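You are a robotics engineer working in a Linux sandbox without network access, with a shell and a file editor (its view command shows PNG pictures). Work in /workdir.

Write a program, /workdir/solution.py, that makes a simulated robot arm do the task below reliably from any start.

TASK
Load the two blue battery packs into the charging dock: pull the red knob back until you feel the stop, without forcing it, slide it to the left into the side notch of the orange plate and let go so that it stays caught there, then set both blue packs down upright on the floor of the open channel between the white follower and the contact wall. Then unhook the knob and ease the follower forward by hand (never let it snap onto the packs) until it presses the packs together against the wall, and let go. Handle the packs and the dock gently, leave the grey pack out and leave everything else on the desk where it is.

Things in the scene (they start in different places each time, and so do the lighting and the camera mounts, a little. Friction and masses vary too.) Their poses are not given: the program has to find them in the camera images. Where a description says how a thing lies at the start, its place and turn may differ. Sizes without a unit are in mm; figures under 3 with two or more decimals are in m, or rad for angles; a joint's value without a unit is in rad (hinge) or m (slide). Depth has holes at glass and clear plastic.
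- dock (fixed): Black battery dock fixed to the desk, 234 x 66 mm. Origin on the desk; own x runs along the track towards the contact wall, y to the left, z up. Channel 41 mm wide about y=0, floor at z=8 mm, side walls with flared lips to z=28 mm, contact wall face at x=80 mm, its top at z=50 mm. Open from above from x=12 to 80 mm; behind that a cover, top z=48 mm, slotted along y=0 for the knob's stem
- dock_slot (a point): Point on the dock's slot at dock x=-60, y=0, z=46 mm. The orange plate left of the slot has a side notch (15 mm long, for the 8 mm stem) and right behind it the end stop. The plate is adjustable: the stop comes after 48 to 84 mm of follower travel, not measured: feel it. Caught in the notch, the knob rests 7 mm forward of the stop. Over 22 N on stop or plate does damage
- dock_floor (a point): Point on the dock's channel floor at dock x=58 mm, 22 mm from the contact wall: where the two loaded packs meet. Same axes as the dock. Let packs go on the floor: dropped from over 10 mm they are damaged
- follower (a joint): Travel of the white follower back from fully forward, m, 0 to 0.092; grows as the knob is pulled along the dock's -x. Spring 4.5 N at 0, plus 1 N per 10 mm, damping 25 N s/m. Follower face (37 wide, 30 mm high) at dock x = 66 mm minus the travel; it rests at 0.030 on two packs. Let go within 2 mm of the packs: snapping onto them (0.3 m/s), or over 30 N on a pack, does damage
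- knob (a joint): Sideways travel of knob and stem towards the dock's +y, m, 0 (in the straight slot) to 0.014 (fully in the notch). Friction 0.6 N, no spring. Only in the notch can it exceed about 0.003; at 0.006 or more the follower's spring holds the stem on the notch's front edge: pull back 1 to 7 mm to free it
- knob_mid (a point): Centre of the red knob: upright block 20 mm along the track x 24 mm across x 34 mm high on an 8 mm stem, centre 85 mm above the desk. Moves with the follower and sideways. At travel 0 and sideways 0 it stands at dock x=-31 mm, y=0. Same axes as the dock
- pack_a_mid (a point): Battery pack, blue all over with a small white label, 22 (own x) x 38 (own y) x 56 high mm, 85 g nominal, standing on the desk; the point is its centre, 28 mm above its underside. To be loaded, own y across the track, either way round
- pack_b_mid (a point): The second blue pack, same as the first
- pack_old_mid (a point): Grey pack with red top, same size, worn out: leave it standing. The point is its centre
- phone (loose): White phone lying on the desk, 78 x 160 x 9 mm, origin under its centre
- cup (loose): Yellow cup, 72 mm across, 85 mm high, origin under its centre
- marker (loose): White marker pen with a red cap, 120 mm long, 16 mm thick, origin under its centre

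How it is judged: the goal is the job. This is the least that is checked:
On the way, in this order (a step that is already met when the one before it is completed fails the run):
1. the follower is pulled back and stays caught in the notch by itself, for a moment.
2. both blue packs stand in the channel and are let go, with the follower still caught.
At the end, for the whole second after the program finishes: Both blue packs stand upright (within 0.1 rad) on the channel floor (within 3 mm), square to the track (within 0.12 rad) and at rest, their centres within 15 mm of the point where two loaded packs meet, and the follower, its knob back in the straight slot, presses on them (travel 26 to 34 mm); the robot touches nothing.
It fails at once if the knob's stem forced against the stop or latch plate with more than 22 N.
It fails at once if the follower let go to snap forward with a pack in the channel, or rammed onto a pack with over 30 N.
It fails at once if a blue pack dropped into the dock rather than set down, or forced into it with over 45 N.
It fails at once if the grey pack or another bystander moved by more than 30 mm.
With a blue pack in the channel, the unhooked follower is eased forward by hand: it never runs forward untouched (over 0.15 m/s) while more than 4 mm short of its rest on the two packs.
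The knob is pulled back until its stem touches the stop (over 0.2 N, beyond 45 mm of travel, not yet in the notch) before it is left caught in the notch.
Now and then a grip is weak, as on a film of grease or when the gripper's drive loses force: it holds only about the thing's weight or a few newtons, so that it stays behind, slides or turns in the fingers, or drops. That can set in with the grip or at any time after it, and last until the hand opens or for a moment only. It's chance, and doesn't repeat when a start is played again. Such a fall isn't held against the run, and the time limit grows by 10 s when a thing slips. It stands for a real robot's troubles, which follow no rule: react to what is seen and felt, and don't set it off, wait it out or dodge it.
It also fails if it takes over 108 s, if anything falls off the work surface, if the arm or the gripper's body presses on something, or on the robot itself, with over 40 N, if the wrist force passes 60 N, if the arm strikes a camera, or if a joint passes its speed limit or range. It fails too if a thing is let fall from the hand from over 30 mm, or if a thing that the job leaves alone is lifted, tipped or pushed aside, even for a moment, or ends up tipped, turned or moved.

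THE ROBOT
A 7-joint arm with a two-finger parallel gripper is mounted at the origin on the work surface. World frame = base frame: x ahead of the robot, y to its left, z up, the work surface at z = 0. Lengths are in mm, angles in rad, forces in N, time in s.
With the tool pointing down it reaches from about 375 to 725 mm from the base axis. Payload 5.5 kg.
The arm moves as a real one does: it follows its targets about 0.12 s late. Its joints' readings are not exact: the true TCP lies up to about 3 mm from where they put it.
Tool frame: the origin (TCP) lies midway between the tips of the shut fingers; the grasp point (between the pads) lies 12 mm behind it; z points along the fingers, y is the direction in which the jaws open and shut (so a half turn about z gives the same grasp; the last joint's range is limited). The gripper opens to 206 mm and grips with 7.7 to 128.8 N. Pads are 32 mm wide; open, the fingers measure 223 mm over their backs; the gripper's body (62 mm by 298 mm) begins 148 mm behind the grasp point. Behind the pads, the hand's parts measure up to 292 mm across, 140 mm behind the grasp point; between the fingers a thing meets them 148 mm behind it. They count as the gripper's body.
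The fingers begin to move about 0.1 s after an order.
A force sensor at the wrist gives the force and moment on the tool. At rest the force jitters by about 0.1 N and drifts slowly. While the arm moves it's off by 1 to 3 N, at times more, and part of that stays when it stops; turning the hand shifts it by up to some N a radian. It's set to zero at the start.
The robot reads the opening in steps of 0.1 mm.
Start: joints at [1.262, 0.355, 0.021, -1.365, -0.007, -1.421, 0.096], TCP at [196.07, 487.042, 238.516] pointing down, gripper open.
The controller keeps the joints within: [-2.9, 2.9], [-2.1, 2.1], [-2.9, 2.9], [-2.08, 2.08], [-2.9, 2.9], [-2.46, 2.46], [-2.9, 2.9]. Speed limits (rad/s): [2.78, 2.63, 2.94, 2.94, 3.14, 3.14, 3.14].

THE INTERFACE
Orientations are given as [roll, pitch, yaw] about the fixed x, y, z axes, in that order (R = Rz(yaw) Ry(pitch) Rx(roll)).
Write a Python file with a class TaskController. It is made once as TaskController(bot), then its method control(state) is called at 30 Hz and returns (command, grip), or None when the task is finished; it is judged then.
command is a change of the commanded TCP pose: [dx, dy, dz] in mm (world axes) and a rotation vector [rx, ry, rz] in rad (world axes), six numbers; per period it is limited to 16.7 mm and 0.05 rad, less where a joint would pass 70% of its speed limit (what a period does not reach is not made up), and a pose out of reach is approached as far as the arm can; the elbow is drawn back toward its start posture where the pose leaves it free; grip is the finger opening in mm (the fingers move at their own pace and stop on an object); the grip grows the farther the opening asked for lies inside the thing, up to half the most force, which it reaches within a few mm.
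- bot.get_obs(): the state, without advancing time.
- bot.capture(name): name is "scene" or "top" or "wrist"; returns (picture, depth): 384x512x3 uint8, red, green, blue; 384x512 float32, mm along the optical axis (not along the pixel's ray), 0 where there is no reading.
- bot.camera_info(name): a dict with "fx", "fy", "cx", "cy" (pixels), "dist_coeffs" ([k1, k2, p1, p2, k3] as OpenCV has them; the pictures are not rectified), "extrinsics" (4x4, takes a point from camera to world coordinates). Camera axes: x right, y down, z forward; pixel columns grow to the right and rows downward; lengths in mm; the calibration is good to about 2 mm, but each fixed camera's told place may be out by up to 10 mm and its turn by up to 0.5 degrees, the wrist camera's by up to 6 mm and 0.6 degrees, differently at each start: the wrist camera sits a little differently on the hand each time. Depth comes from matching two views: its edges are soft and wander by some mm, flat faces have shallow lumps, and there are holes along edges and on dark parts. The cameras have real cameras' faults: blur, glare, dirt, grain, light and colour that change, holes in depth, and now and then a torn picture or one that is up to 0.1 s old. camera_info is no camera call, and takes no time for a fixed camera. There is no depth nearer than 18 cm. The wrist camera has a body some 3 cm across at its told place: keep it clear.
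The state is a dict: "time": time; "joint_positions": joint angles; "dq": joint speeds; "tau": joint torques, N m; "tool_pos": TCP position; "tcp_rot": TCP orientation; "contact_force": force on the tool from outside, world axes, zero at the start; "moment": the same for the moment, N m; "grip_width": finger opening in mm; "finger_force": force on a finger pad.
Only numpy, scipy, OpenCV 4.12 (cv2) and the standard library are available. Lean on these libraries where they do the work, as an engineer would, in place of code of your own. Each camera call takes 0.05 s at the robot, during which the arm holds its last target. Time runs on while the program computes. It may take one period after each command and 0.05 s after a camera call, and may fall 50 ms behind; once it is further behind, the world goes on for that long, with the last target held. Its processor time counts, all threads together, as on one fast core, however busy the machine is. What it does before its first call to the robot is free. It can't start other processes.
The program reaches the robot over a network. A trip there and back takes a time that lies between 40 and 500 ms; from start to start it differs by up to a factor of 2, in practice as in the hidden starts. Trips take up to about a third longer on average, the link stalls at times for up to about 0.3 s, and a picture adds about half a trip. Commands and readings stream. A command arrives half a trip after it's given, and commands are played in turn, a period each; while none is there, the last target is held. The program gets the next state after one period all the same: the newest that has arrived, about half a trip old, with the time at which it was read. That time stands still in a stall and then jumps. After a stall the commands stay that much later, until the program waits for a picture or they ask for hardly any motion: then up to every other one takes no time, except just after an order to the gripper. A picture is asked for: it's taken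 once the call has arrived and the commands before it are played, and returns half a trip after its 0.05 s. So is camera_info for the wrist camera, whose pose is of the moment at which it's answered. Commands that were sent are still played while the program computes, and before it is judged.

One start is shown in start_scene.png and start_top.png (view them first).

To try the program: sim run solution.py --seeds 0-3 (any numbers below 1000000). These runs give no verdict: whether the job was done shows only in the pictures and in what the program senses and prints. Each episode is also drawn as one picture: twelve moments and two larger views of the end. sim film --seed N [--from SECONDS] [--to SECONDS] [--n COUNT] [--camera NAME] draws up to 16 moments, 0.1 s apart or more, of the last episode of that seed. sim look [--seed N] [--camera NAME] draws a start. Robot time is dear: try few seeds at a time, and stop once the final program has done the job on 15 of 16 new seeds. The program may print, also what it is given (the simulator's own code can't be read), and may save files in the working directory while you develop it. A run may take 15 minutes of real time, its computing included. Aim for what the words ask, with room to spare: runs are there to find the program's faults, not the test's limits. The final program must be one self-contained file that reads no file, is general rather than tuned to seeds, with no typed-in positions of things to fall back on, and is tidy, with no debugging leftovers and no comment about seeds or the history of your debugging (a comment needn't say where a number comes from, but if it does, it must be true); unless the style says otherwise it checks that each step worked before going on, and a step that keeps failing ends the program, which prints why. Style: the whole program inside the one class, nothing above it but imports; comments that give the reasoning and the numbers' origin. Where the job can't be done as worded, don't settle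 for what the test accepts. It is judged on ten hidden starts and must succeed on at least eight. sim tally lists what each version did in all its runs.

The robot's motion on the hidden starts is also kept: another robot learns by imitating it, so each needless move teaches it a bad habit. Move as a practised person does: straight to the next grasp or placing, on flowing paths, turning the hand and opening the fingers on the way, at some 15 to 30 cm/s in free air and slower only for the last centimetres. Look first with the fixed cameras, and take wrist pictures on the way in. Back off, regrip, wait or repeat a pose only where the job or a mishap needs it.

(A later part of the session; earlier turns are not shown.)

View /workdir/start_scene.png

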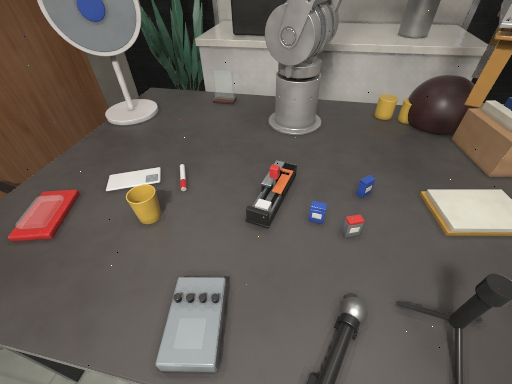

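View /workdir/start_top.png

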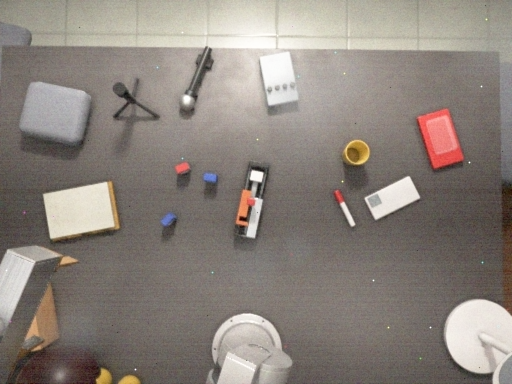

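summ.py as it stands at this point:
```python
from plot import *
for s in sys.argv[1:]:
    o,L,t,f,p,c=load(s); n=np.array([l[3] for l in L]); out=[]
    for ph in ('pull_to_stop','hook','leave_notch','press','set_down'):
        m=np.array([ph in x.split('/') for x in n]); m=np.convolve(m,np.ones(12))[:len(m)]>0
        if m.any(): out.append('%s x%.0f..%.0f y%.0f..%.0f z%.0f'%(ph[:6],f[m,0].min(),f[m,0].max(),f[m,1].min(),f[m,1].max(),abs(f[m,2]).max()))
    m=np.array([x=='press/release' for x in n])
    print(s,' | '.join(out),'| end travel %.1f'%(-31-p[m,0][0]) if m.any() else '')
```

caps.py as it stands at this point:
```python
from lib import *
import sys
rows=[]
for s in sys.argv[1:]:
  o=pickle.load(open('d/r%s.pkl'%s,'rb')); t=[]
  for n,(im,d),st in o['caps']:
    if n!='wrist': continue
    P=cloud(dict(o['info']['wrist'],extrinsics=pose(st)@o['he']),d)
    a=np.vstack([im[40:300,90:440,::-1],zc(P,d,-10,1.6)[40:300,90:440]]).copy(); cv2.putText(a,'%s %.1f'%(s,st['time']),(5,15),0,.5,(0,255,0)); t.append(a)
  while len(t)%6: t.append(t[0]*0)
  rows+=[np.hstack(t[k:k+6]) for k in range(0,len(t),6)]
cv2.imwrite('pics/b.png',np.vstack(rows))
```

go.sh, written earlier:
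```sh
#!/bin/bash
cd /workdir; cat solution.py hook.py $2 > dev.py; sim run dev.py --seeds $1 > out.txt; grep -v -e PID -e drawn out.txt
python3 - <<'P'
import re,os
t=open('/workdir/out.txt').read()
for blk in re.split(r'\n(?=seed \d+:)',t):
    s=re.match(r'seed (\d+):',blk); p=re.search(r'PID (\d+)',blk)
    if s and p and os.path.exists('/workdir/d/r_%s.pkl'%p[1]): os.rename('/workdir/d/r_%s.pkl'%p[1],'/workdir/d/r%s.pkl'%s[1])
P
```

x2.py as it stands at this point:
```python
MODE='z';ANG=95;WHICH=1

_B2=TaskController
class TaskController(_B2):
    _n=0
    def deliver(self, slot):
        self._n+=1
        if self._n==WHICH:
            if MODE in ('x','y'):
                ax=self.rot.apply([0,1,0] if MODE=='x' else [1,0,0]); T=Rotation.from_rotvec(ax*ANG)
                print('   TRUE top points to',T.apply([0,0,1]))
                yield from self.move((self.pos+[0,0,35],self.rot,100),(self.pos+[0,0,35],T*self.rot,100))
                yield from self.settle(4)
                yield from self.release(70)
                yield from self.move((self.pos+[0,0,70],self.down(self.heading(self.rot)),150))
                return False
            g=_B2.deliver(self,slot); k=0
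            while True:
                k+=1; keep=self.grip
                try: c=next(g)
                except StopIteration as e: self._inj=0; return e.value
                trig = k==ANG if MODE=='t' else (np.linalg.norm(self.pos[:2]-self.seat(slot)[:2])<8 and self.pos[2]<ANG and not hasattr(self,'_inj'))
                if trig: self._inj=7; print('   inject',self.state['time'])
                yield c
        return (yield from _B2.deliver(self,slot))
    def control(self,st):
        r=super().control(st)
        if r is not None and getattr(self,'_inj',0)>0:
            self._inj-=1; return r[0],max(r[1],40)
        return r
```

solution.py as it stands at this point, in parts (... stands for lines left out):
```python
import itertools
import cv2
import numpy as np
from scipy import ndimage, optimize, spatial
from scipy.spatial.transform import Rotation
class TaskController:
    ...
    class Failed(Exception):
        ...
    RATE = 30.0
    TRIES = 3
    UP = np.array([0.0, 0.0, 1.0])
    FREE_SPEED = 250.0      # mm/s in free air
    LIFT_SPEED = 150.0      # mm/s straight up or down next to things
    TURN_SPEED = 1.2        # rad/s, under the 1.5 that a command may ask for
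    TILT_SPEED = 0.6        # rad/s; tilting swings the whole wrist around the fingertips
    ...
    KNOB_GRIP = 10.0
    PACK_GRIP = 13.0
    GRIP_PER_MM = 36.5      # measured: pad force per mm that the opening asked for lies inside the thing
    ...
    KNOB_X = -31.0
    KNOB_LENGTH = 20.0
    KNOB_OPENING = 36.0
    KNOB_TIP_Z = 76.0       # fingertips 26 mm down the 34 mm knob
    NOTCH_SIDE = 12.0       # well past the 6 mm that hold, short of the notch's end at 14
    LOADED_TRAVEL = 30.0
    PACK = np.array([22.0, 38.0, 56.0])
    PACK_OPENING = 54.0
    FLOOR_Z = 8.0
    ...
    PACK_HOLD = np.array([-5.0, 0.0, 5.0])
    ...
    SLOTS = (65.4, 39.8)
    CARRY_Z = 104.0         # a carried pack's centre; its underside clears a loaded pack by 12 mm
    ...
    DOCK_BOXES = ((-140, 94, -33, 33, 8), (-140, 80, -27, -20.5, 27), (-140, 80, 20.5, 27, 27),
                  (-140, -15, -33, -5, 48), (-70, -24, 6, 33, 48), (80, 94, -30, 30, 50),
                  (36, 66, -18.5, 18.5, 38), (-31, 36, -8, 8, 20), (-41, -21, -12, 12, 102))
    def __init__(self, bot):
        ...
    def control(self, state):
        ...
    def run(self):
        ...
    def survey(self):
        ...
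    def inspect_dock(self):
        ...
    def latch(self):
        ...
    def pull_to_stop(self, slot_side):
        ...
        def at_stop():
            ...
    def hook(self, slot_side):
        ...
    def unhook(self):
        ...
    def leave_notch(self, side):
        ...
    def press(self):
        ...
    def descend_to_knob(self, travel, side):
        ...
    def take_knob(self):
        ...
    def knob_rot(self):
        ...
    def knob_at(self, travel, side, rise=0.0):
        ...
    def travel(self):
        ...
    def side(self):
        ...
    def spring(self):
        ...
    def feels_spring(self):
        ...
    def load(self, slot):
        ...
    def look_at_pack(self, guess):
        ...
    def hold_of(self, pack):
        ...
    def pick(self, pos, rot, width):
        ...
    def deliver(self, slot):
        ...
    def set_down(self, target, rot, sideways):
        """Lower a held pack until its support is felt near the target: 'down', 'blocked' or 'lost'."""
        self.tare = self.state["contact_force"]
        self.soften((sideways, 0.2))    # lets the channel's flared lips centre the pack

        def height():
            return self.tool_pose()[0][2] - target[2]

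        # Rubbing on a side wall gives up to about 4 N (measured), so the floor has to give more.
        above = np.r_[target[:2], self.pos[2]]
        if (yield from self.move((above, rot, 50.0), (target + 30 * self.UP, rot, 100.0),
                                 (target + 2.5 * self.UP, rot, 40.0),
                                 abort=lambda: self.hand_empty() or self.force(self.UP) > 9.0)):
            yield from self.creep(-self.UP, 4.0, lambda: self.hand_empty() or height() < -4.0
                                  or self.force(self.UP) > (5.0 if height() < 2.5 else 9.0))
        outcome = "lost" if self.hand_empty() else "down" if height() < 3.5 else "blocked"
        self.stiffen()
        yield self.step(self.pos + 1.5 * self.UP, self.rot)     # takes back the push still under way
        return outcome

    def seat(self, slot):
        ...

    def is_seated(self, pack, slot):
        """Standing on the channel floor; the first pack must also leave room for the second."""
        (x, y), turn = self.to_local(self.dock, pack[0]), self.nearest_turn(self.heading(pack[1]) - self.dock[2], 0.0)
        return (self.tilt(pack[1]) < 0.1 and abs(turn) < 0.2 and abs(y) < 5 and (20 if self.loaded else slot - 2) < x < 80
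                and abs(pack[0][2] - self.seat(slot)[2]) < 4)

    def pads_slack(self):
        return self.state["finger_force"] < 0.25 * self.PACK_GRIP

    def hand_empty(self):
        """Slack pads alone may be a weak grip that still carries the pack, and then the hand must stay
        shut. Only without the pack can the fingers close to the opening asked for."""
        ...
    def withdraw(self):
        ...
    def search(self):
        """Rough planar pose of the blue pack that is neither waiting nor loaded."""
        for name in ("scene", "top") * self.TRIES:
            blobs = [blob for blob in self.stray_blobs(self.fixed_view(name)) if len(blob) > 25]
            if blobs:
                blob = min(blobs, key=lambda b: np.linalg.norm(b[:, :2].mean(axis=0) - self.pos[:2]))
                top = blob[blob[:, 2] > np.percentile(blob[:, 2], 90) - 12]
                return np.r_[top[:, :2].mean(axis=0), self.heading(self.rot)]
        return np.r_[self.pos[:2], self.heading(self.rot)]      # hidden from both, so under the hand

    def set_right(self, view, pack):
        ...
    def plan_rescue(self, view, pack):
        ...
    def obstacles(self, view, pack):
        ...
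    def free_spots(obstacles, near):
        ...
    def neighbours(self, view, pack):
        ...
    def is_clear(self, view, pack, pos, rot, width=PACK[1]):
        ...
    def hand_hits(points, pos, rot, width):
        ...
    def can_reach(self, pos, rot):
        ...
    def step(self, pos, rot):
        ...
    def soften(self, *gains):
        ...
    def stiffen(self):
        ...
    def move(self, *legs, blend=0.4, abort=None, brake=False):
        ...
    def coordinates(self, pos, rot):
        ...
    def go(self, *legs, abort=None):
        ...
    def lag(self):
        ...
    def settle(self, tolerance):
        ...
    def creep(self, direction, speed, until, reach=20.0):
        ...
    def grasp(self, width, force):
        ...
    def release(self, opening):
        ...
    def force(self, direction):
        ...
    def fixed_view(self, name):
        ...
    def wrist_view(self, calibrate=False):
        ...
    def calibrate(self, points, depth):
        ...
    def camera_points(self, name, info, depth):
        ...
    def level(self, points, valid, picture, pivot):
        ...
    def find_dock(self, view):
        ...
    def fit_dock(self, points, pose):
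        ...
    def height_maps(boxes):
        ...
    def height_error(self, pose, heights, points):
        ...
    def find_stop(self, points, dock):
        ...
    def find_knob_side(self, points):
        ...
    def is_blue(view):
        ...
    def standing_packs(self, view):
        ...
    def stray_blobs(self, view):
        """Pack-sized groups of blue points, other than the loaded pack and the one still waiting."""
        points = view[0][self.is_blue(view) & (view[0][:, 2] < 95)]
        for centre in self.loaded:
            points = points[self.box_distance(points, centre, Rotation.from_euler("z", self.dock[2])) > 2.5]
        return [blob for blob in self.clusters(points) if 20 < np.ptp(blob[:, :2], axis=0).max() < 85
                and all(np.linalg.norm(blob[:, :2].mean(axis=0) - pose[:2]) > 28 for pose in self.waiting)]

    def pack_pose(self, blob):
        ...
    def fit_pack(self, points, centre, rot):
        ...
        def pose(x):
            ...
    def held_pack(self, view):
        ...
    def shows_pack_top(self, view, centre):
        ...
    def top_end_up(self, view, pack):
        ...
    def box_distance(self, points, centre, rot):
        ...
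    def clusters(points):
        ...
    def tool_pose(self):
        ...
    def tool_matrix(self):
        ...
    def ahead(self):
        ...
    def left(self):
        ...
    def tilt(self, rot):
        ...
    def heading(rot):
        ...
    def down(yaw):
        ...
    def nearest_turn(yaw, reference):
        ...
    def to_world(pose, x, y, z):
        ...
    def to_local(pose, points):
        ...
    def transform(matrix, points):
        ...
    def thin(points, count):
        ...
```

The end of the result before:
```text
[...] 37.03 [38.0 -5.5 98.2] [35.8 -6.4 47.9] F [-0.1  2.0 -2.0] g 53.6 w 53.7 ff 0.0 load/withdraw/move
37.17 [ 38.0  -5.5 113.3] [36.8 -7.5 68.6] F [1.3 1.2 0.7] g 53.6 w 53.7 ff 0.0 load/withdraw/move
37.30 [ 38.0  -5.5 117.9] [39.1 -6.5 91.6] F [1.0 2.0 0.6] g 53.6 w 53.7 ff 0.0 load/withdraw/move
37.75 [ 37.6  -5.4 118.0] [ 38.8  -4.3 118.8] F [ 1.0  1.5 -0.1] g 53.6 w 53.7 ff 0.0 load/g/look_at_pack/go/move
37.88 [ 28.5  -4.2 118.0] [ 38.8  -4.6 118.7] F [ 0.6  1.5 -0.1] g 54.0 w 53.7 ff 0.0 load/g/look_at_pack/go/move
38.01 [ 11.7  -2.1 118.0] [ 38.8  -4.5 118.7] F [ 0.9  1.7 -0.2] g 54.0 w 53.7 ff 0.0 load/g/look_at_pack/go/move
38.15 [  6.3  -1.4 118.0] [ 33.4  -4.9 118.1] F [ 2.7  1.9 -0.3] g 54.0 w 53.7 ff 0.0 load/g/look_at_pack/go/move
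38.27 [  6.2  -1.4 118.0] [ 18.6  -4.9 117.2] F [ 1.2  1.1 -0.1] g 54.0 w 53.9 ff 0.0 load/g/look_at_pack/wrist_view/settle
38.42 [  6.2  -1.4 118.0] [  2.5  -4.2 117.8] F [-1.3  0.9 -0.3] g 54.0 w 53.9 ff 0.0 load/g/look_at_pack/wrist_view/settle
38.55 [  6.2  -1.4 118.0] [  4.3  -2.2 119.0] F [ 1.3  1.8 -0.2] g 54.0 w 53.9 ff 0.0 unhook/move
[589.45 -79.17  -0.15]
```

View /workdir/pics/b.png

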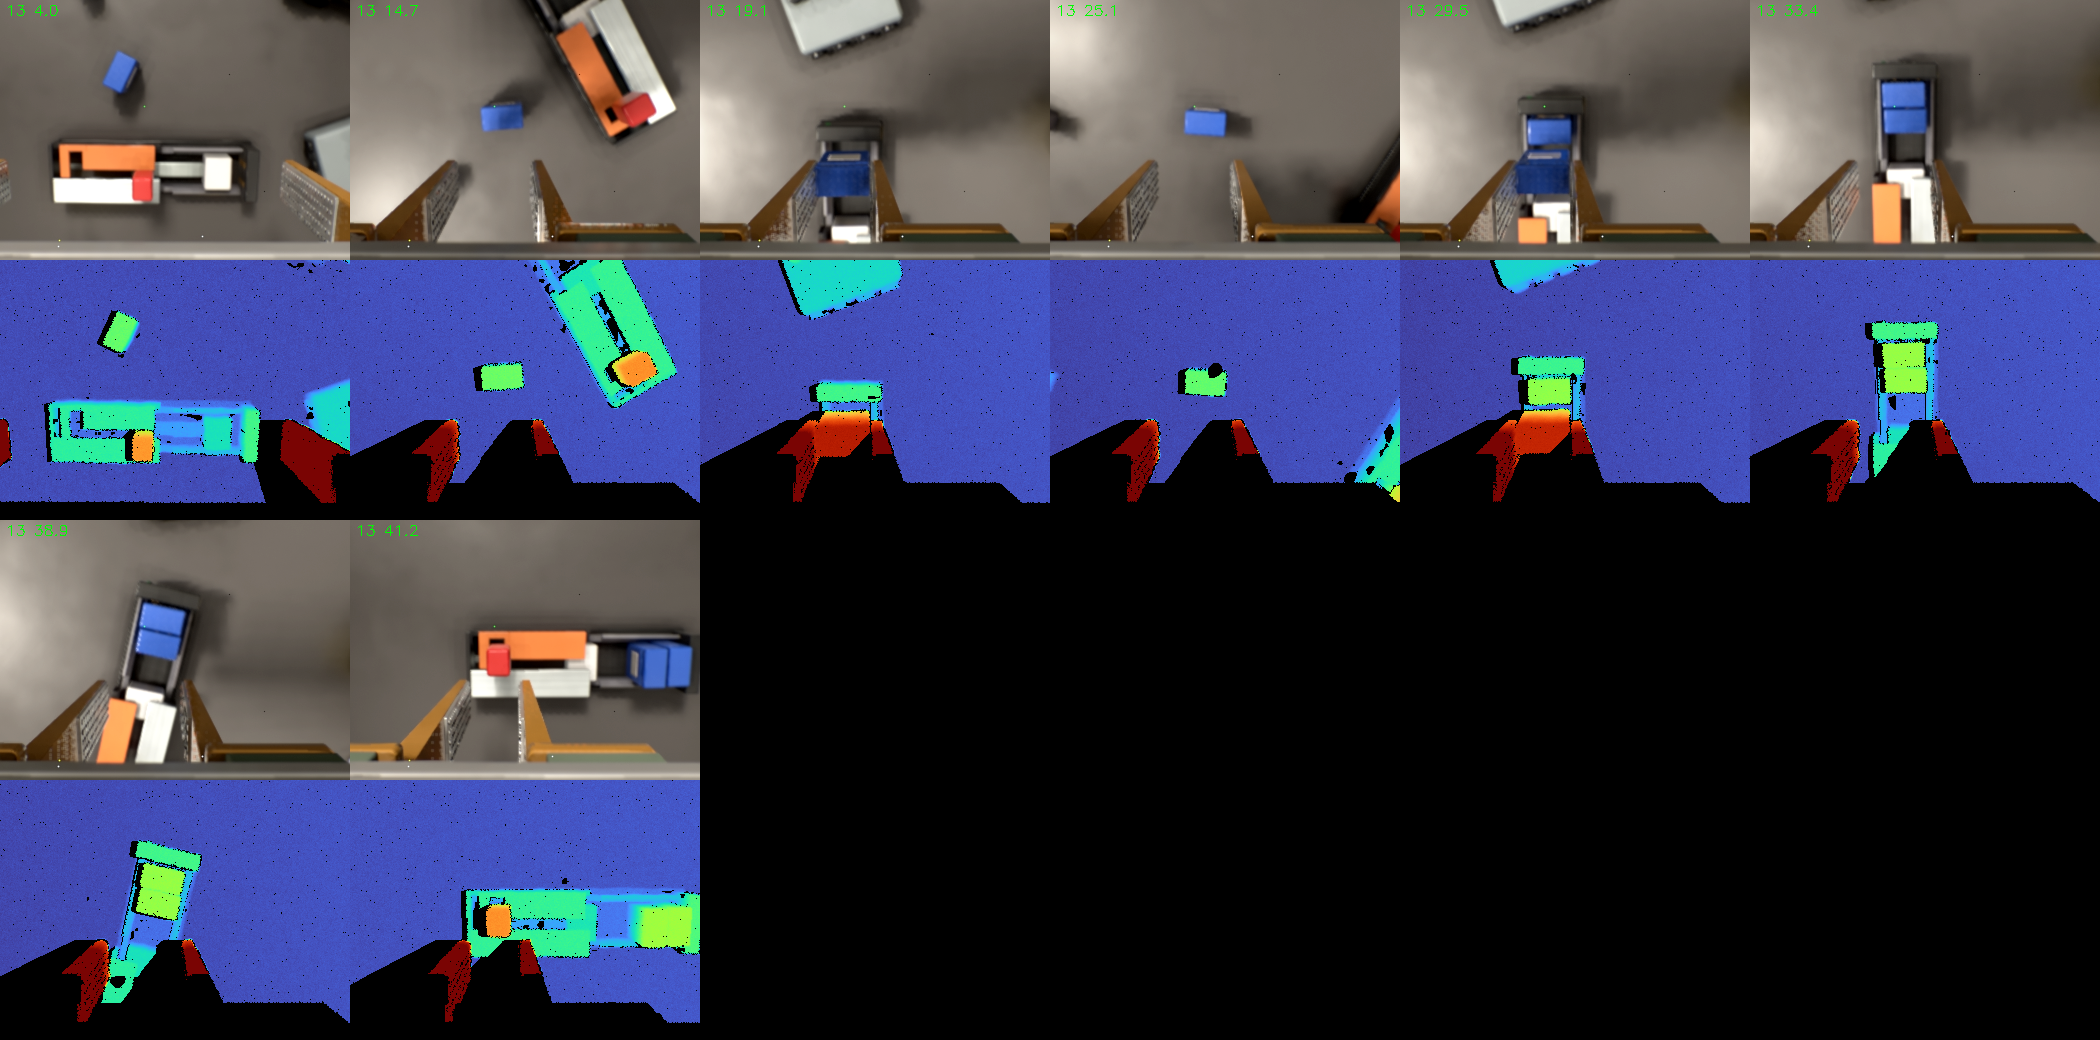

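```bash
cd /workdir; python3 - <<'E'
s=open('solution.py').read()
def rep(a,b,new):
    global s
    i=s.index(a); j=s.index(b,i); s=s[:i]+new+s[j:]
def sub(a,b):
    global s
    assert a in s,a
    s=s.replace(a,b)
rep("        for centre in self.loaded:\n            points = points[self.box","        return [blob for blob in self.clusters(points) if 20",'''        for centre in self.loaded:
            x, y = self.to_local(np.r_[centre[:2], self.dock[2]], points).T
            points = points[(x < -13) | (x > 20) | (np.abs(y) > 26) | (points[:, 2] > 69)]
''')
rep("        (x, y), turn = self.to_local","    def pads_slack",'''        x, y = self.to_local(self.dock, pack[0])
        return (self.tilt(pack[1]) < 0.1 and abs(pack[0][2] - self.seat(slot)[2]) < 4
                and abs(np.sin(self.heading(pack[1]) - self.dock[2])) < 0.4
                and abs(y) < 6 and (20 if self.loaded else slot - 2) < x < 80)

''')
sub("mean(axis=0), self.heading(self.rot)]","mean(axis=0), self.dock[2]]")
sub("np.r_[self.pos[:2], self.heading(self.rot)]      #","np.r_[self.pos[:2], self.dock[2]]      #")
sub('''        yield self.step(self.pos + 1.5 * self.UP, self.rot)     # takes back the push still under way
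''','''        # The target is ahead of the hand: take that back at once, before it turns into force.
        back = 1.5 if outcome == "down" else 5.0 - self.lag()[2]
        yield from self.move((self.pos + back * self.UP, self.rot, 450.0), blend=0.04)
''')
sub("        return outcome\n","        return outcome\n")
open('solution.py','w').write(s)
E
sed -i 's/self._inj=7/self._inj=5/; s/max(r\[1\],40)/max(r[1],38.3)/' inj.txt
inj(){ (echo "MODE='$1';ANG=$2;WHICH=$3"; cat inj.txt) > x2.py; ./go.sh $4 x2.py; }; inj z 100 1 14; ./go.sh 20-27 | grep -v -e look_at -e set_down; python3 summ.py 20 21 22 23 24 25 26 27
```

```text
seed 14: ran (50.52 s, 0.27 s of it while the program computed)
  peaks (forces smoothed over 0.04 s; joint_speed as a share of its limit): {'wrist_N': 20.82, 'joint_speed': 0.46}
  printed:
      8.8 pull_to_stop (True, array([65.47,  0.82, 15.32, 65.47]))
      10.9 hook (True, array([57.81, 10.41,  4.16, 65.47]))
      14.4 look_at_pack (array([504.36, 120.09,  27.83]), array([ 0.01, -0.02,  2.8 ]))
       inject 19.4
      19.9 set_down ('lost', array([58.73,  1.86]), 34.9)
    The pack slipped from the grip: looking for it.
      22.2 look_at_pack (array([ 675.35, -105.45,   35.87]), array([-0.01,  0.11,  0.25]))
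      27.6 set_down ('down', array([58.82,  0.08]), -0.1)
      31.1 look_at_pack (array([521.37, 310.15,  27.88]), array([-0.  , -0.02, -3.03]))
      38.8 set_down ('down', array([36.09, -0.08]), -0.2)
      46.0 leave_notch (np.True_, array([55.27,  0.18,  9.34, 65.47]))
    Done: both packs are loaded and pressed against the wall.
1 run
seed 20: ran (40.29 s, 0.2 s of it while the program computed)
  peaks (forces smoothed over 0.04 s; joint_speed as a share of its limit): {'wrist_N': 21.49, 'joint_speed': 0.47}
  printed:
      8.8 pull_to_stop (True, array([73.89,  2.8 , 16.12, 73.89]))
      10.6 hook (True, array([66.31, 11.9 ,  4.22, 73.89]))
      35.7 leave_notch (np.True_, array([63.66,  0.51, 10.8 , 73.89]))
    Done: both packs are loaded and pressed against the wall.
seed 21: ran (44.16 s, 0.31 s of it while the program computed)
  peaks (forces smoothed over 0.04 s; joint_speed as a share of its limit): {'wrist_N': 24.2, 'joint_speed': 0.41}
  printed:
      9.2 pull_to_stop (True, array([82.5 ,  1.58, 17.38, 82.5 ]))
      11.8 hook (True, array([74.94, 12.53,  5.66, 82.5 ]))
      39.0 leave_notch (np.True_, array([72.42, -0.45, 11.58, 82.5 ]))
    Done: both packs are loaded and pressed against the wall.
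seed 22: ran (45.04 s, 0.22 s of it while the program computed)
  peaks (forces smoothed over 0.04 s; joint_speed as a share of its limit): {'wrist_N': 25.89, 'joint_speed': 0.55}
  printed:
      9.7 pull_to_stop (True, array([50.27,  1.4 , 13.83, 50.27]))
      13.1 hook (True, array([42.61, 11.61,  4.3 , 50.27]))
      41.5 leave_notch (np.True_, array([40.03,  2.18,  7.42, 50.27]))
    Done: both packs are loaded and pressed against the wall.
seed 23: ran (40.99 s, 0.31 s of it while the program computed)
  peaks (forces smoothed over 0.04 s; joint_speed as a share of its limit): {'wrist_N': 28.6, 'joint_speed': 0.39}
  printed:
      9.8 pull_to_stop (True, array([74.41,  1.79, 16.31, 74.41]))
      12.9 hook (True, array([66.81, 12.04,  4.94, 74.41]))
    Giving up: the two packs are not both standing in the channel
seed 24: ran (46.51 s, 0.24 s of it while the program computed)
  peaks (forces smoothed over 0.04 s; joint_speed as a share of its limit): {'wrist_N': 24.45, 'joint_speed': 0.5}
  printed:
      9.4 pull_to_stop (True, array([75.29,  2.04, 16.25, 75.29]))
      12.2 hook (True, array([67.57, 11.37,  5.11, 75.29]))
      41.5 leave_notch (np.True_, array([64.99,  0.11, 11.32, 75.29]))
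    Done: both packs are loaded and pressed against the wall.
seed 25: ran (44.26 s, 0.25 s of it while the program computed)
  peaks (forces smoothed over 0.04 s; joint_speed as a share of its limit): {'wrist_N': 23.07, 'joint_speed': 0.55}
  printed:
      9.2 pull_to_stop (True, array([52.76,  1.55, 14.01, 52.76]))
      11.3 hook (True, array([45.16, 11.73,  4.28, 52.76]))
      40.4 leave_notch (np.True_, array([42.6 ,  1.5 ,  7.25, 52.76]))
    Done: both packs are loaded and pressed against the wall.
seed 26: ran (39.56 s, 0.31 s of it while the program computed)
  peaks (forces smoothed over 0.04 s; joint_speed as a share of its limit): {'wrist_N': 20.87, 'joint_speed': 0.48}
  printed:
      8.4 pull_to_stop (True, array([67.97,  0.9 , 15.94, 67.97]))
      10.2 hook (True, array([60.38, 10.93,  4.67, 67.97]))
      34.9 leave_notch (np.True_, array([57.75, -0.01,  9.52, 67.97]))
    Done: both packs are loaded and pressed against the wall.
seed 27: ran (40.12 s, 0.23 s of it while the program computed)
  peaks (forces smoothed over 0.04 s; joint_speed as a share of its limit): {'wrist_N': 19.82, 'joint_speed': 0.42}
  printed:
      8.1 pull_to_stop (True, array([58.59,  0.55, 14.43, 58.59]))
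      9.8 hook (True, array([51.09, 12.9 ,  4.76, 58.59]))
      36.2 leave_notch (np.True_, array([48.26,  0.03,  9.29, 58.59]))
    Done: both packs are loaded and pressed against the wall.
8 run
20 pull_t x-1..18 y-2..3 z11 | hook x-3..18 y-1..1 z18 | leave_ x8..11 y-1..10 z17 | press x-5..10 y-1..13 z6 | set_do x-0..4 y-3..2 z18 | end travel 30.5
21 pull_t x3..23 y-1..11 z15 | hook x-1..23 y-4..0 z16 | leave_ x10..13 y-1..7 z15 | press x-6..12 y-9..4 z8 | set_do x-4..1 y-2..1 z18 | end travel 29.6
22 pull_t x4..20 y-8..1 z16 | hook x-7..22 y-3..0 z21 | leave_ x7..10 y-1..12 z16 | press x-0..8 y-1..4 z8 | set_do x-4..2 y-0..4 z20 | end travel 30.2
23 pull_t x3..23 y-2..2 z14 | hook x-2..24 y-2..1 z18 | set_do x-5..2 y-5..-1 z21 
24 pull_t x3..21 y-12..3 z15 | hook x-4..21 y-4..3 z19 | leave_ x8..12 y-1..11 z15 | press x-7..11 y-2..13 z5 | set_do x-4..2 y-3..5 z19 | end travel 30.1
25 pull_t x4..18 y-13..1 z15 | hook x-3..18 y-3..0 z18 | leave_ x7..10 y-1..14 z15 | press x-2..8 y-1..7 z8 | set_do x-4..1 y-1..4 z21 | end travel 30.2
26 pull_t x1..19 y-1..6 z14 | hook x-0..19 y-3..1 z19 | leave_ x7..12 y-0..8 z15 | press x-5..10 y-1..14 z5 | set_do x-4..1 y-1..3 z20 | end travel 29.6
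27 pull_t x2..18 y-1..11 z14 | hook x-1..18 y-5..2 z15 | leave_ x8..11 y-0..6 z16 | press x-3..9 y-10..1 z9 | set_do x-6..-1 y-2..1 z18 | end travel 29.8
```

```bash
cd /workdir; grep -A12 "seed 23: ran" out.txt; python3 caps.py 23; python3 plot.py 22 9.4 13.3 4;  python3 plot.py 24 37.5 44.5 4
```

View /workdir/pics/b.png

```text
seed 23: ran (40.99 s, 0.31 s of it while the program computed)
  peaks (forces smoothed over 0.04 s; joint_speed as a share of its limit): {'wrist_N': 28.6, 'joint_speed': 0.39}
  printed:
    PID 31590
      9.8 pull_to_stop (True, array([74.41,  1.79, 16.31, 74.41]))
      12.9 hook (True, array([66.81, 12.04,  4.94, 74.41]))
      16.2 look_at_pack (array([640.53, 226.19,  27.98]), array([0.  , 0.01, 0.22]))
      23.7 set_down ('down', array([59.86,  0.27]), -0.1)
      27.9 look_at_pack (array([563.96, 343.02,  27.98]), array([-0.  ,  0.04, -0.66]))
      35.9 set_down ('down', array([34.88,  0.43]), 0.4)
    Giving up: the two packs are not both standing in the channel
seed 24: ran (46.51 s, 0.24 s of it while the program computed)
  peaks (forces smoothed over 0.04 s; joint_speed as a share of its limit): {'wrist_N': 24.45, 'joint_speed': 0.5}
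9.40 [-86.3   1.5  76.0] [-80.6   1.4  75.5] F [10.6  0.0 -0.9] g 19.7 w 20.0 ff 10.8 latch/g/pull_to_stop/creep
9.53 [-86.9   1.5  76.0] [-81.2   1.4  75.5] F [12.0  0.2 -1.9] g 19.7 w 20.0 ff 10.9 latch/g/pull_to_stop/creep
9.67 [-87.2   1.5  76.0] [-81.3   1.4  75.5] F [14.0 -0.1 -4.8] g 19.7 w 20.0 ff 11.2 latch/g/hook/move
9.80 [-83.9   1.5  76.0] [-81.3   1.4  75.5] F [16.2 -0.4 -7.6] g 19.7 w 20.0 ff 11.6 latch/g/hook/move
9.93 [-79.6   2.1  76.0] [-81.4   1.4  75.5] F [ 18.8  -0.6 -10.4] g 19.7 w 20.0 ff 12.0 latch/g/hook/move
10.07 [-79.3   5.2  76.0] [-81.5   1.4  75.5] F [ 21.4  -1.2 -13.3] g 19.7 w 20.0 ff 12.5 latch/g/hook/move
10.20 [-79.3   8.6  76.0] [-81.5   1.4  75.5] F [ 21.8  -1.4 -13.4] g 19.7 w 20.0 ff 12.5 latch/g/hook/move
10.33 [-79.3  11.7  76.0] [-80.8   1.4  75.6] F [  8.6  -1.0 -11.0] g 19.7 w 20.0 ff 13.2 latch/g/hook/move
10.47 [-79.3  12.7  76.0] [-77.8   2.0  75.8] F [  9.2  -0.7 -17.2] g 19.7 w 20.0 ff 13.4 latch/g/hook/move
10.60 [-79.3  12.7  76.0] [-76.8   2.5  75.7] F [  8.7  -1.5 -14.5] g 19.7 w 20.0 ff 13.8 latch/g/hook/settle
10.73 [-79.3  12.7  76.0] [-76.1   4.7  75.7] F [  8.7  -1.3 -13.8] g 19.7 w 20.0 ff 14.1 latch/g/hook/settle
10.87 [-79.3  12.7  76.0] [-75.6   7.7  75.5] F [ 8.1 -0.8 -0.5] g 19.7 w 20.0 ff 12.9 latch/g/hook/settle
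11.00 [-79.3  12.7  76.0] [-75.5   8.8  75.4] F [ 8.5 -1.1  5.2] g 19.7 w 20.0 ff 12.7 latch/g/hook/settle
11.13 [-79.3  12.7  76.0] [-75.5   8.9  75.4] F [ 8.6 -1.0  8.6] g 19.7 w 20.0 ff 12.5 latch/g/hook/settle
11.27 [-79.3  12.7  76.0] [-75.5   9.0  75.4] F [ 8.5 -1.3  9.5] g 19.7 w 20.0 ff 12.4 latch/g/hook/settle
11.40 [-79.3  12.7  76.0] [-75.4   9.0  75.4] F [ 8.5 -1.1 10.0] g 19.7 w 20.0 ff 12.4 latch/g/hook/settle
11.53 [-79.3  12.7  76.0] [-75.4   9.1  75.3] F [ 8.7 -1.2 10.2] g 19.7 w 20.0 ff 12.3 latch/g/hook/settle
11.67 [-79.3  12.7  76.0] [-75.3   9.1  75.3] F [ 8.6 -1.0 10.7] g 19.7 w 20.0 ff 12.3 latch/g/hook/settle
11.80 [-79.3  12.7  76.0] [-75.3   9.2  75.3] F [ 8.7 -1.3 11.0] g 19.7 w 20.0 ff 12.2 latch/g/hook/settle
11.93 [-79.3  12.7  76.0] [-75.3   9.2  75.3] F [ 8.5 -1.1 11.6] g 19.7 w 20.0 ff 12.2 latch/g/hook/settle
12.07 [-78.7  12.7  76.0] [-75.2   9.3  75.3] F [ 8.4 -1.3 11.8] g 19.7 w 20.0 ff 12.1 latch/g/hook/creep
12.20 [-77.9  12.7  76.0] [-75.2   9.3  75.3] F [ 8.4 -1.0 12.3] g 19.7 w 20.0 ff 12.1 latch/g/hook/creep
12.33 [-77.1  12.7  76.0] [-75.1   9.4  75.3] F [ 8.3 -1.4 12.1] g 19.7 w 20.0 ff 12.0 latch/g/hook/creep
12.47 [-76.3  12.7  76.0] [-75.0   9.7  75.3] F [ 8.3 -1.3 13.9] g 19.7 w 20.0 ff 11.9 latch/g/hook/creep
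12.60 [-75.5  12.7  76.0] [-74.6   9.9  75.3] F [ 8.2 -1.4 11.6] g 19.7 w 20.0 ff 12.1 latch/g/hook/creep
12.73 [-74.7  12.7  76.0] [-74.1  10.4  75.6] F [ 8.8 -1.2 -4.1] g 19.7 w 20.0 ff 12.6 latch/g/hook/creep
12.87 [-73.9  12.7  76.0] [-74.0  10.9  75.7] F [  8.3  -0.9 -15.2] g 19.7 w 20.0 ff 12.9 latch/g/hook/creep
13.00 [-73.1  12.7  76.0] [-73.7  11.4  76.0] F [  6.9  -1.8 -20.2] g 19.7 w 20.0 ff 13.1 latch/g/hook/creep
13.13 [-72.7  11.9  74.3] [-73.6  11.6  76.2] F [  3.9  -1.9 -19.5] g 36.0 w 20.0 ff 12.9 latch/release
13.27 [-72.7  11.9  74.3] [-73.5  11.6  76.1] F [-0.1 -1.6 -5.4] g 36.0 w 20.0 ff 11.2 latch/release
37.53 [-98.6 -11.8 130.8] [-98.5 -11.7 131.5] F [-0.0 -0.4  0.0] g 36.0 w 36.0 ff 0.0 unhook/descend_to_knob/move
37.67 [-98.8  -7.5 126.9] [-98.4 -11.6 131.5] F [-0.1 -0.4  0.0] g 36.0 w 36.0 ff 0.0 unhook/descend_to_knob/move
37.80 [-99.3   3.2 115.8] [-98.3 -11.4 131.4] F [-0.1 -0.3  0.1] g 36.0 w 36.0 ff 0.0 unhook/descend_to_knob/move
37.93 [-99.5   9.3 102.5] [-96.1 -10.6 130.6] F [-0.3 -1.1  1.0] g 36.0 w 36.0 ff 0.0 unhook/descend_to_knob/move
38.07 [-99.6   9.9  89.9] [-94.0  -2.9 123.2] F [ 0.5 -1.4  1.4] g 36.0 w 36.0 ff 0.0 unhook/descend_to_knob/move
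38.20 [-99.6   9.9  81.1] [-99.2   9.4 107.7] F [-1.1  0.7 -0.4] g 36.0 w 36.0 ff 0.0 unhook/descend_to_knob/move
38.33 [-99.6   9.9  77.0] [-100.6   12.2   93.8] F [-0.6  0.2 -0.3] g 36.0 w 36.0 ff 0.0 unhook/descend_to_knob/move
38.47 [-99.6   9.9  76.0] [-99.6  10.3  83.7] F [-0.7 -0.4 -0.4] g 36.0 w 36.0 ff 0.0 unhook/descend_to_knob/move
38.60 [-99.6   9.9  76.0] [-99.9   9.8  78.0] F [-0.7 -0.5 -0.3] g 19.7 w 36.0 ff 0.0 unhook/take_knob/grasp
38.73 [-99.6   9.9  76.0] [-99.7  10.0  76.5] F [-0.2 -0.2  0.2] g 19.7 w 36.0 ff 0.0 unhook/take_knob/grasp
38.87 [-99.6   9.9  76.0] [-100.3   10.4   76.3] F [-0.2 -0.0  0.3] g 19.7 w 34.1 ff 0.0 unhook/take_knob/grasp
39.00 [-99.6   9.9  76.0] [-99.3  10.6  76.0] F [ 8.3 -0.4 -0.0] g 19.7 w 20.9 ff 4.1 unhook/take_knob/grasp
39.12 [-100.6   10.1   76.0] [-98.8  10.6  76.0] F [ 7.9 -0.9 -3.3] g 19.7 w 20.0 ff 9.9 unhook/g/leave_notch/move
39.27 [-103.1   10.4   76.0] [-98.8  10.6  76.0] F [ 7.5 -0.2 -1.2] g 19.7 w 20.0 ff 10.4 unhook/g/leave_notch/move
39.40 [-104.1    8.4   76.0] [-99.0  10.7  76.0] F [10.7 -0.5 -5.0] g 19.7 w 20.0 ff 10.6 unhook/g/leave_notch/move
39.53 [-104.1    5.1   76.0] [-98.9  10.7  76.2] F [ 11.1  -0.3 -13.0] g 19.7 w 20.0 ff 11.1 unhook/g/leave_notch/move
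39.67 [-104.1    2.0   76.0] [-99.8  10.1  76.1] F [ 12.2   0.9 -12.8] g 19.7 w 20.0 ff 11.0 unhook/g/leave_notch/move
39.80 [-104.1    1.2   76.0] [-101.2    8.6   76.0] F [11.6  0.5 -5.6] g 19.7 w 20.0 ff 10.4 unhook/g/leave_notch/move
39.93 [-104.1    0.8   76.0] [-101.1    6.4   76.0] F [10.9  0.2  0.4] g 19.7 w 20.0 ff 11.0 unhook/g/leave_notch/creep
40.07 [-104.1    0.0   76.0] [-100.5    4.5   75.9] F [10.8  0.0  4.5] g 19.7 w 20.0 ff 10.8 unhook/g/leave_notch/creep
40.20 [-104.1   -0.8   76.0] [-100.7    3.2   75.9] F [11.8  0.2  1.9] g 19.7 w 20.0 ff 10.8 unhook/g/leave_notch/creep
40.33 [-104.1   -1.6   76.0] [-100.8    2.0   75.9] F [11.7  0.4  1.3] g 19.7 w 20.0 ff 10.8 unhook/g/leave_notch/creep
40.46 [-104.1   -2.4   76.0] [-100.8    0.7   75.9] F [10.5  0.4  1.5] g 19.7 w 20.0 ff 10.9 unhook/g/leave_notch/creep
40.60 [-104.1   -1.2   76.0] [-100.6    0.1   75.9] F [10.5  6.7  5.7] g 19.7 w 20.0 ff 11.2 unhook/g/leave_notch/move
40.73 [-103.5   -1.1   76.0] [-100.2   -0.2   75.8] F [10.4 10.1  6.1] g 19.7 w 20.0 ff 11.5 unhook/g/leave_notch/creep
40.86 [-102.7   -1.1   76.0] [-100.1   -0.1   75.8] F [10.8  7.7  4.5] g 19.7 w 20.0 ff 11.4 unhook/g/leave_notch/creep
41.00 [-101.9   -1.1   76.0] [-100.2    0.2   75.9] F [11.2  1.6 -1.9] g 19.7 w 20.0 ff 11.4 unhook/g/leave_notch/creep
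41.13 [-101.1   -1.1   76.0] [-99.3   0.1  75.9] F [10.4  2.3 -1.2] g 19.7 w 20.0 ff 11.7 unhook/g/leave_notch/creep
41.27 [-100.3   -1.1   76.0] [-98.1   0.1  75.9] F [10.3  2.6 -0.5] g 19.7 w 20.0 ff 11.8 unhook/g/leave_notch/creep
41.40 [-99.5  -1.1  76.0] [-96.9   0.1  75.9] F [10.4  2.9  0.0] g 19.7 w 20.0 ff 12.0 unhook/g/leave_notch/creep
41.52 [-98.9  -1.1  76.0] [-96.0   0.1  75.9] F [10.6  2.8  0.1] g 19.7 w 20.0 ff 12.1 press/move
41.67 [-98.4  -1.1  76.0] [-95.3   0.1  75.9] F [10.4  2.2  0.0] g 19.7 w 20.0 ff 12.1 press/move
41.80 [-96.0  -1.1  76.0] [-94.5   0.1  75.9] F [10.2  2.3 -0.6] g 19.7 w 20.0 ff 12.1 press/move
41.93 [-91.9  -1.1  76.0] [-94.2   0.2  75.9] F [10.0  2.2 -0.2] g 19.7 w 20.0 ff 12.1 press/move
42.07 [-87.2  -1.1  76.0] [-93.1   0.2  75.9] F [ 9.0  1.5 -0.2] g 19.7 w 20.0 ff 11.9 press/move
42.20 [-82.5  -1.1  76.0] [-90.0   0.1  75.9] F [ 8.3  4.3 -0.4] g 19.7 w 20.0 ff 11.9 press/move
42.33 [-77.9  -1.1  76.0] [-85.9  -0.1  75.9] F [8.7 7.8 0.8] g 19.7 w 20.0 ff 11.9 press/move
42.46 [-73.2  -1.1  76.0] [-82.1  -0.3  75.9] F [ 8.0 11.1  1.6] g 19.7 w 20.0 ff 12.1 press/move
42.60 [-68.7  -1.1  76.0] [-77.9  -0.5  75.9] F [ 7.7 12.5  2.1] g 19.7 w 20.0 ff 12.6 press/move
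42.73 [-65.3  -1.1  76.0] [-73.2  -0.3  75.9] F [6.7 9.1 1.6] g 19.7 w 20.0 ff 12.6 press/move
42.87 [-64.1  -1.1  76.0] [-68.5  -0.2  75.9] F [6.8 6.9 0.6] g 19.7 w 20.0 ff 12.7 press/move
43.00 [-63.8  -1.1  76.0] [-64.5  -0.1  75.9] F [6.2 5.5 0.5] g 19.7 w 20.0 ff 12.9 press/creep
43.13 [-63.2  -1.1  76.0] [-62.4  -0.0  75.9] F [5.8 4.2 1.3] g 19.7 w 20.0 ff 12.8 press/creep
43.27 [-62.5  -1.1  76.0] [-61.8   0.2  75.9] F [ 5.8  0.3 -0.0] g 19.7 w 20.0 ff 12.6 press/creep
43.39 [-61.8  -1.1  76.0] [-61.3   0.3  76.0] F [ 4.3 -1.3  0.6] g 19.7 w 20.0 ff 12.8 press/creep
43.53 [-61.2  -1.1  76.0] [-61.3   0.7  76.0] F [ 4.5 -1.0 -1.5] g 19.7 w 20.0 ff 12.3 press/creep
43.66 [-60.5  -1.1  76.0] [-61.2   0.9  76.0] F [ 4.3 -0.9 -2.5] g 19.7 w 20.0 ff 12.0 press/creep
43.80 [-59.8  -1.1  76.0] [-61.2   1.2  76.1] F [ 3.8 -1.6 -3.4] g 19.7 w 20.0 ff 11.8 press/creep
43.93 [-59.3   1.5  75.9] [-61.1   1.6  76.1] F [ 0.7 -1.0 -1.9] g 36.0 w 20.0 ff 10.8 press/release
44.07 [-59.3   1.5  75.9] [-61.0   1.8  76.1] F [-3.1 -0.9  1.7] g 36.0 w 20.0 ff 10.5 press/release
44.20 [-59.3   1.5  75.9] [-60.9   1.8  76.1] F [-7.1 -0.8  5.4] g 36.0 w 20.0 ff 10.3 press/release
44.33 [-59.3   1.5  76.7] [-60.1   1.9  76.2] F [-0.2 -0.5 -0.2] g 36.0 w 33.8 ff 0.0 press/move
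44.47 [-59.3   1.5  85.3] [-59.7   2.1  76.3] F [-0.5 -0.1 -0.2] g 36.0 w 35.9 ff 0.0 press/move
```

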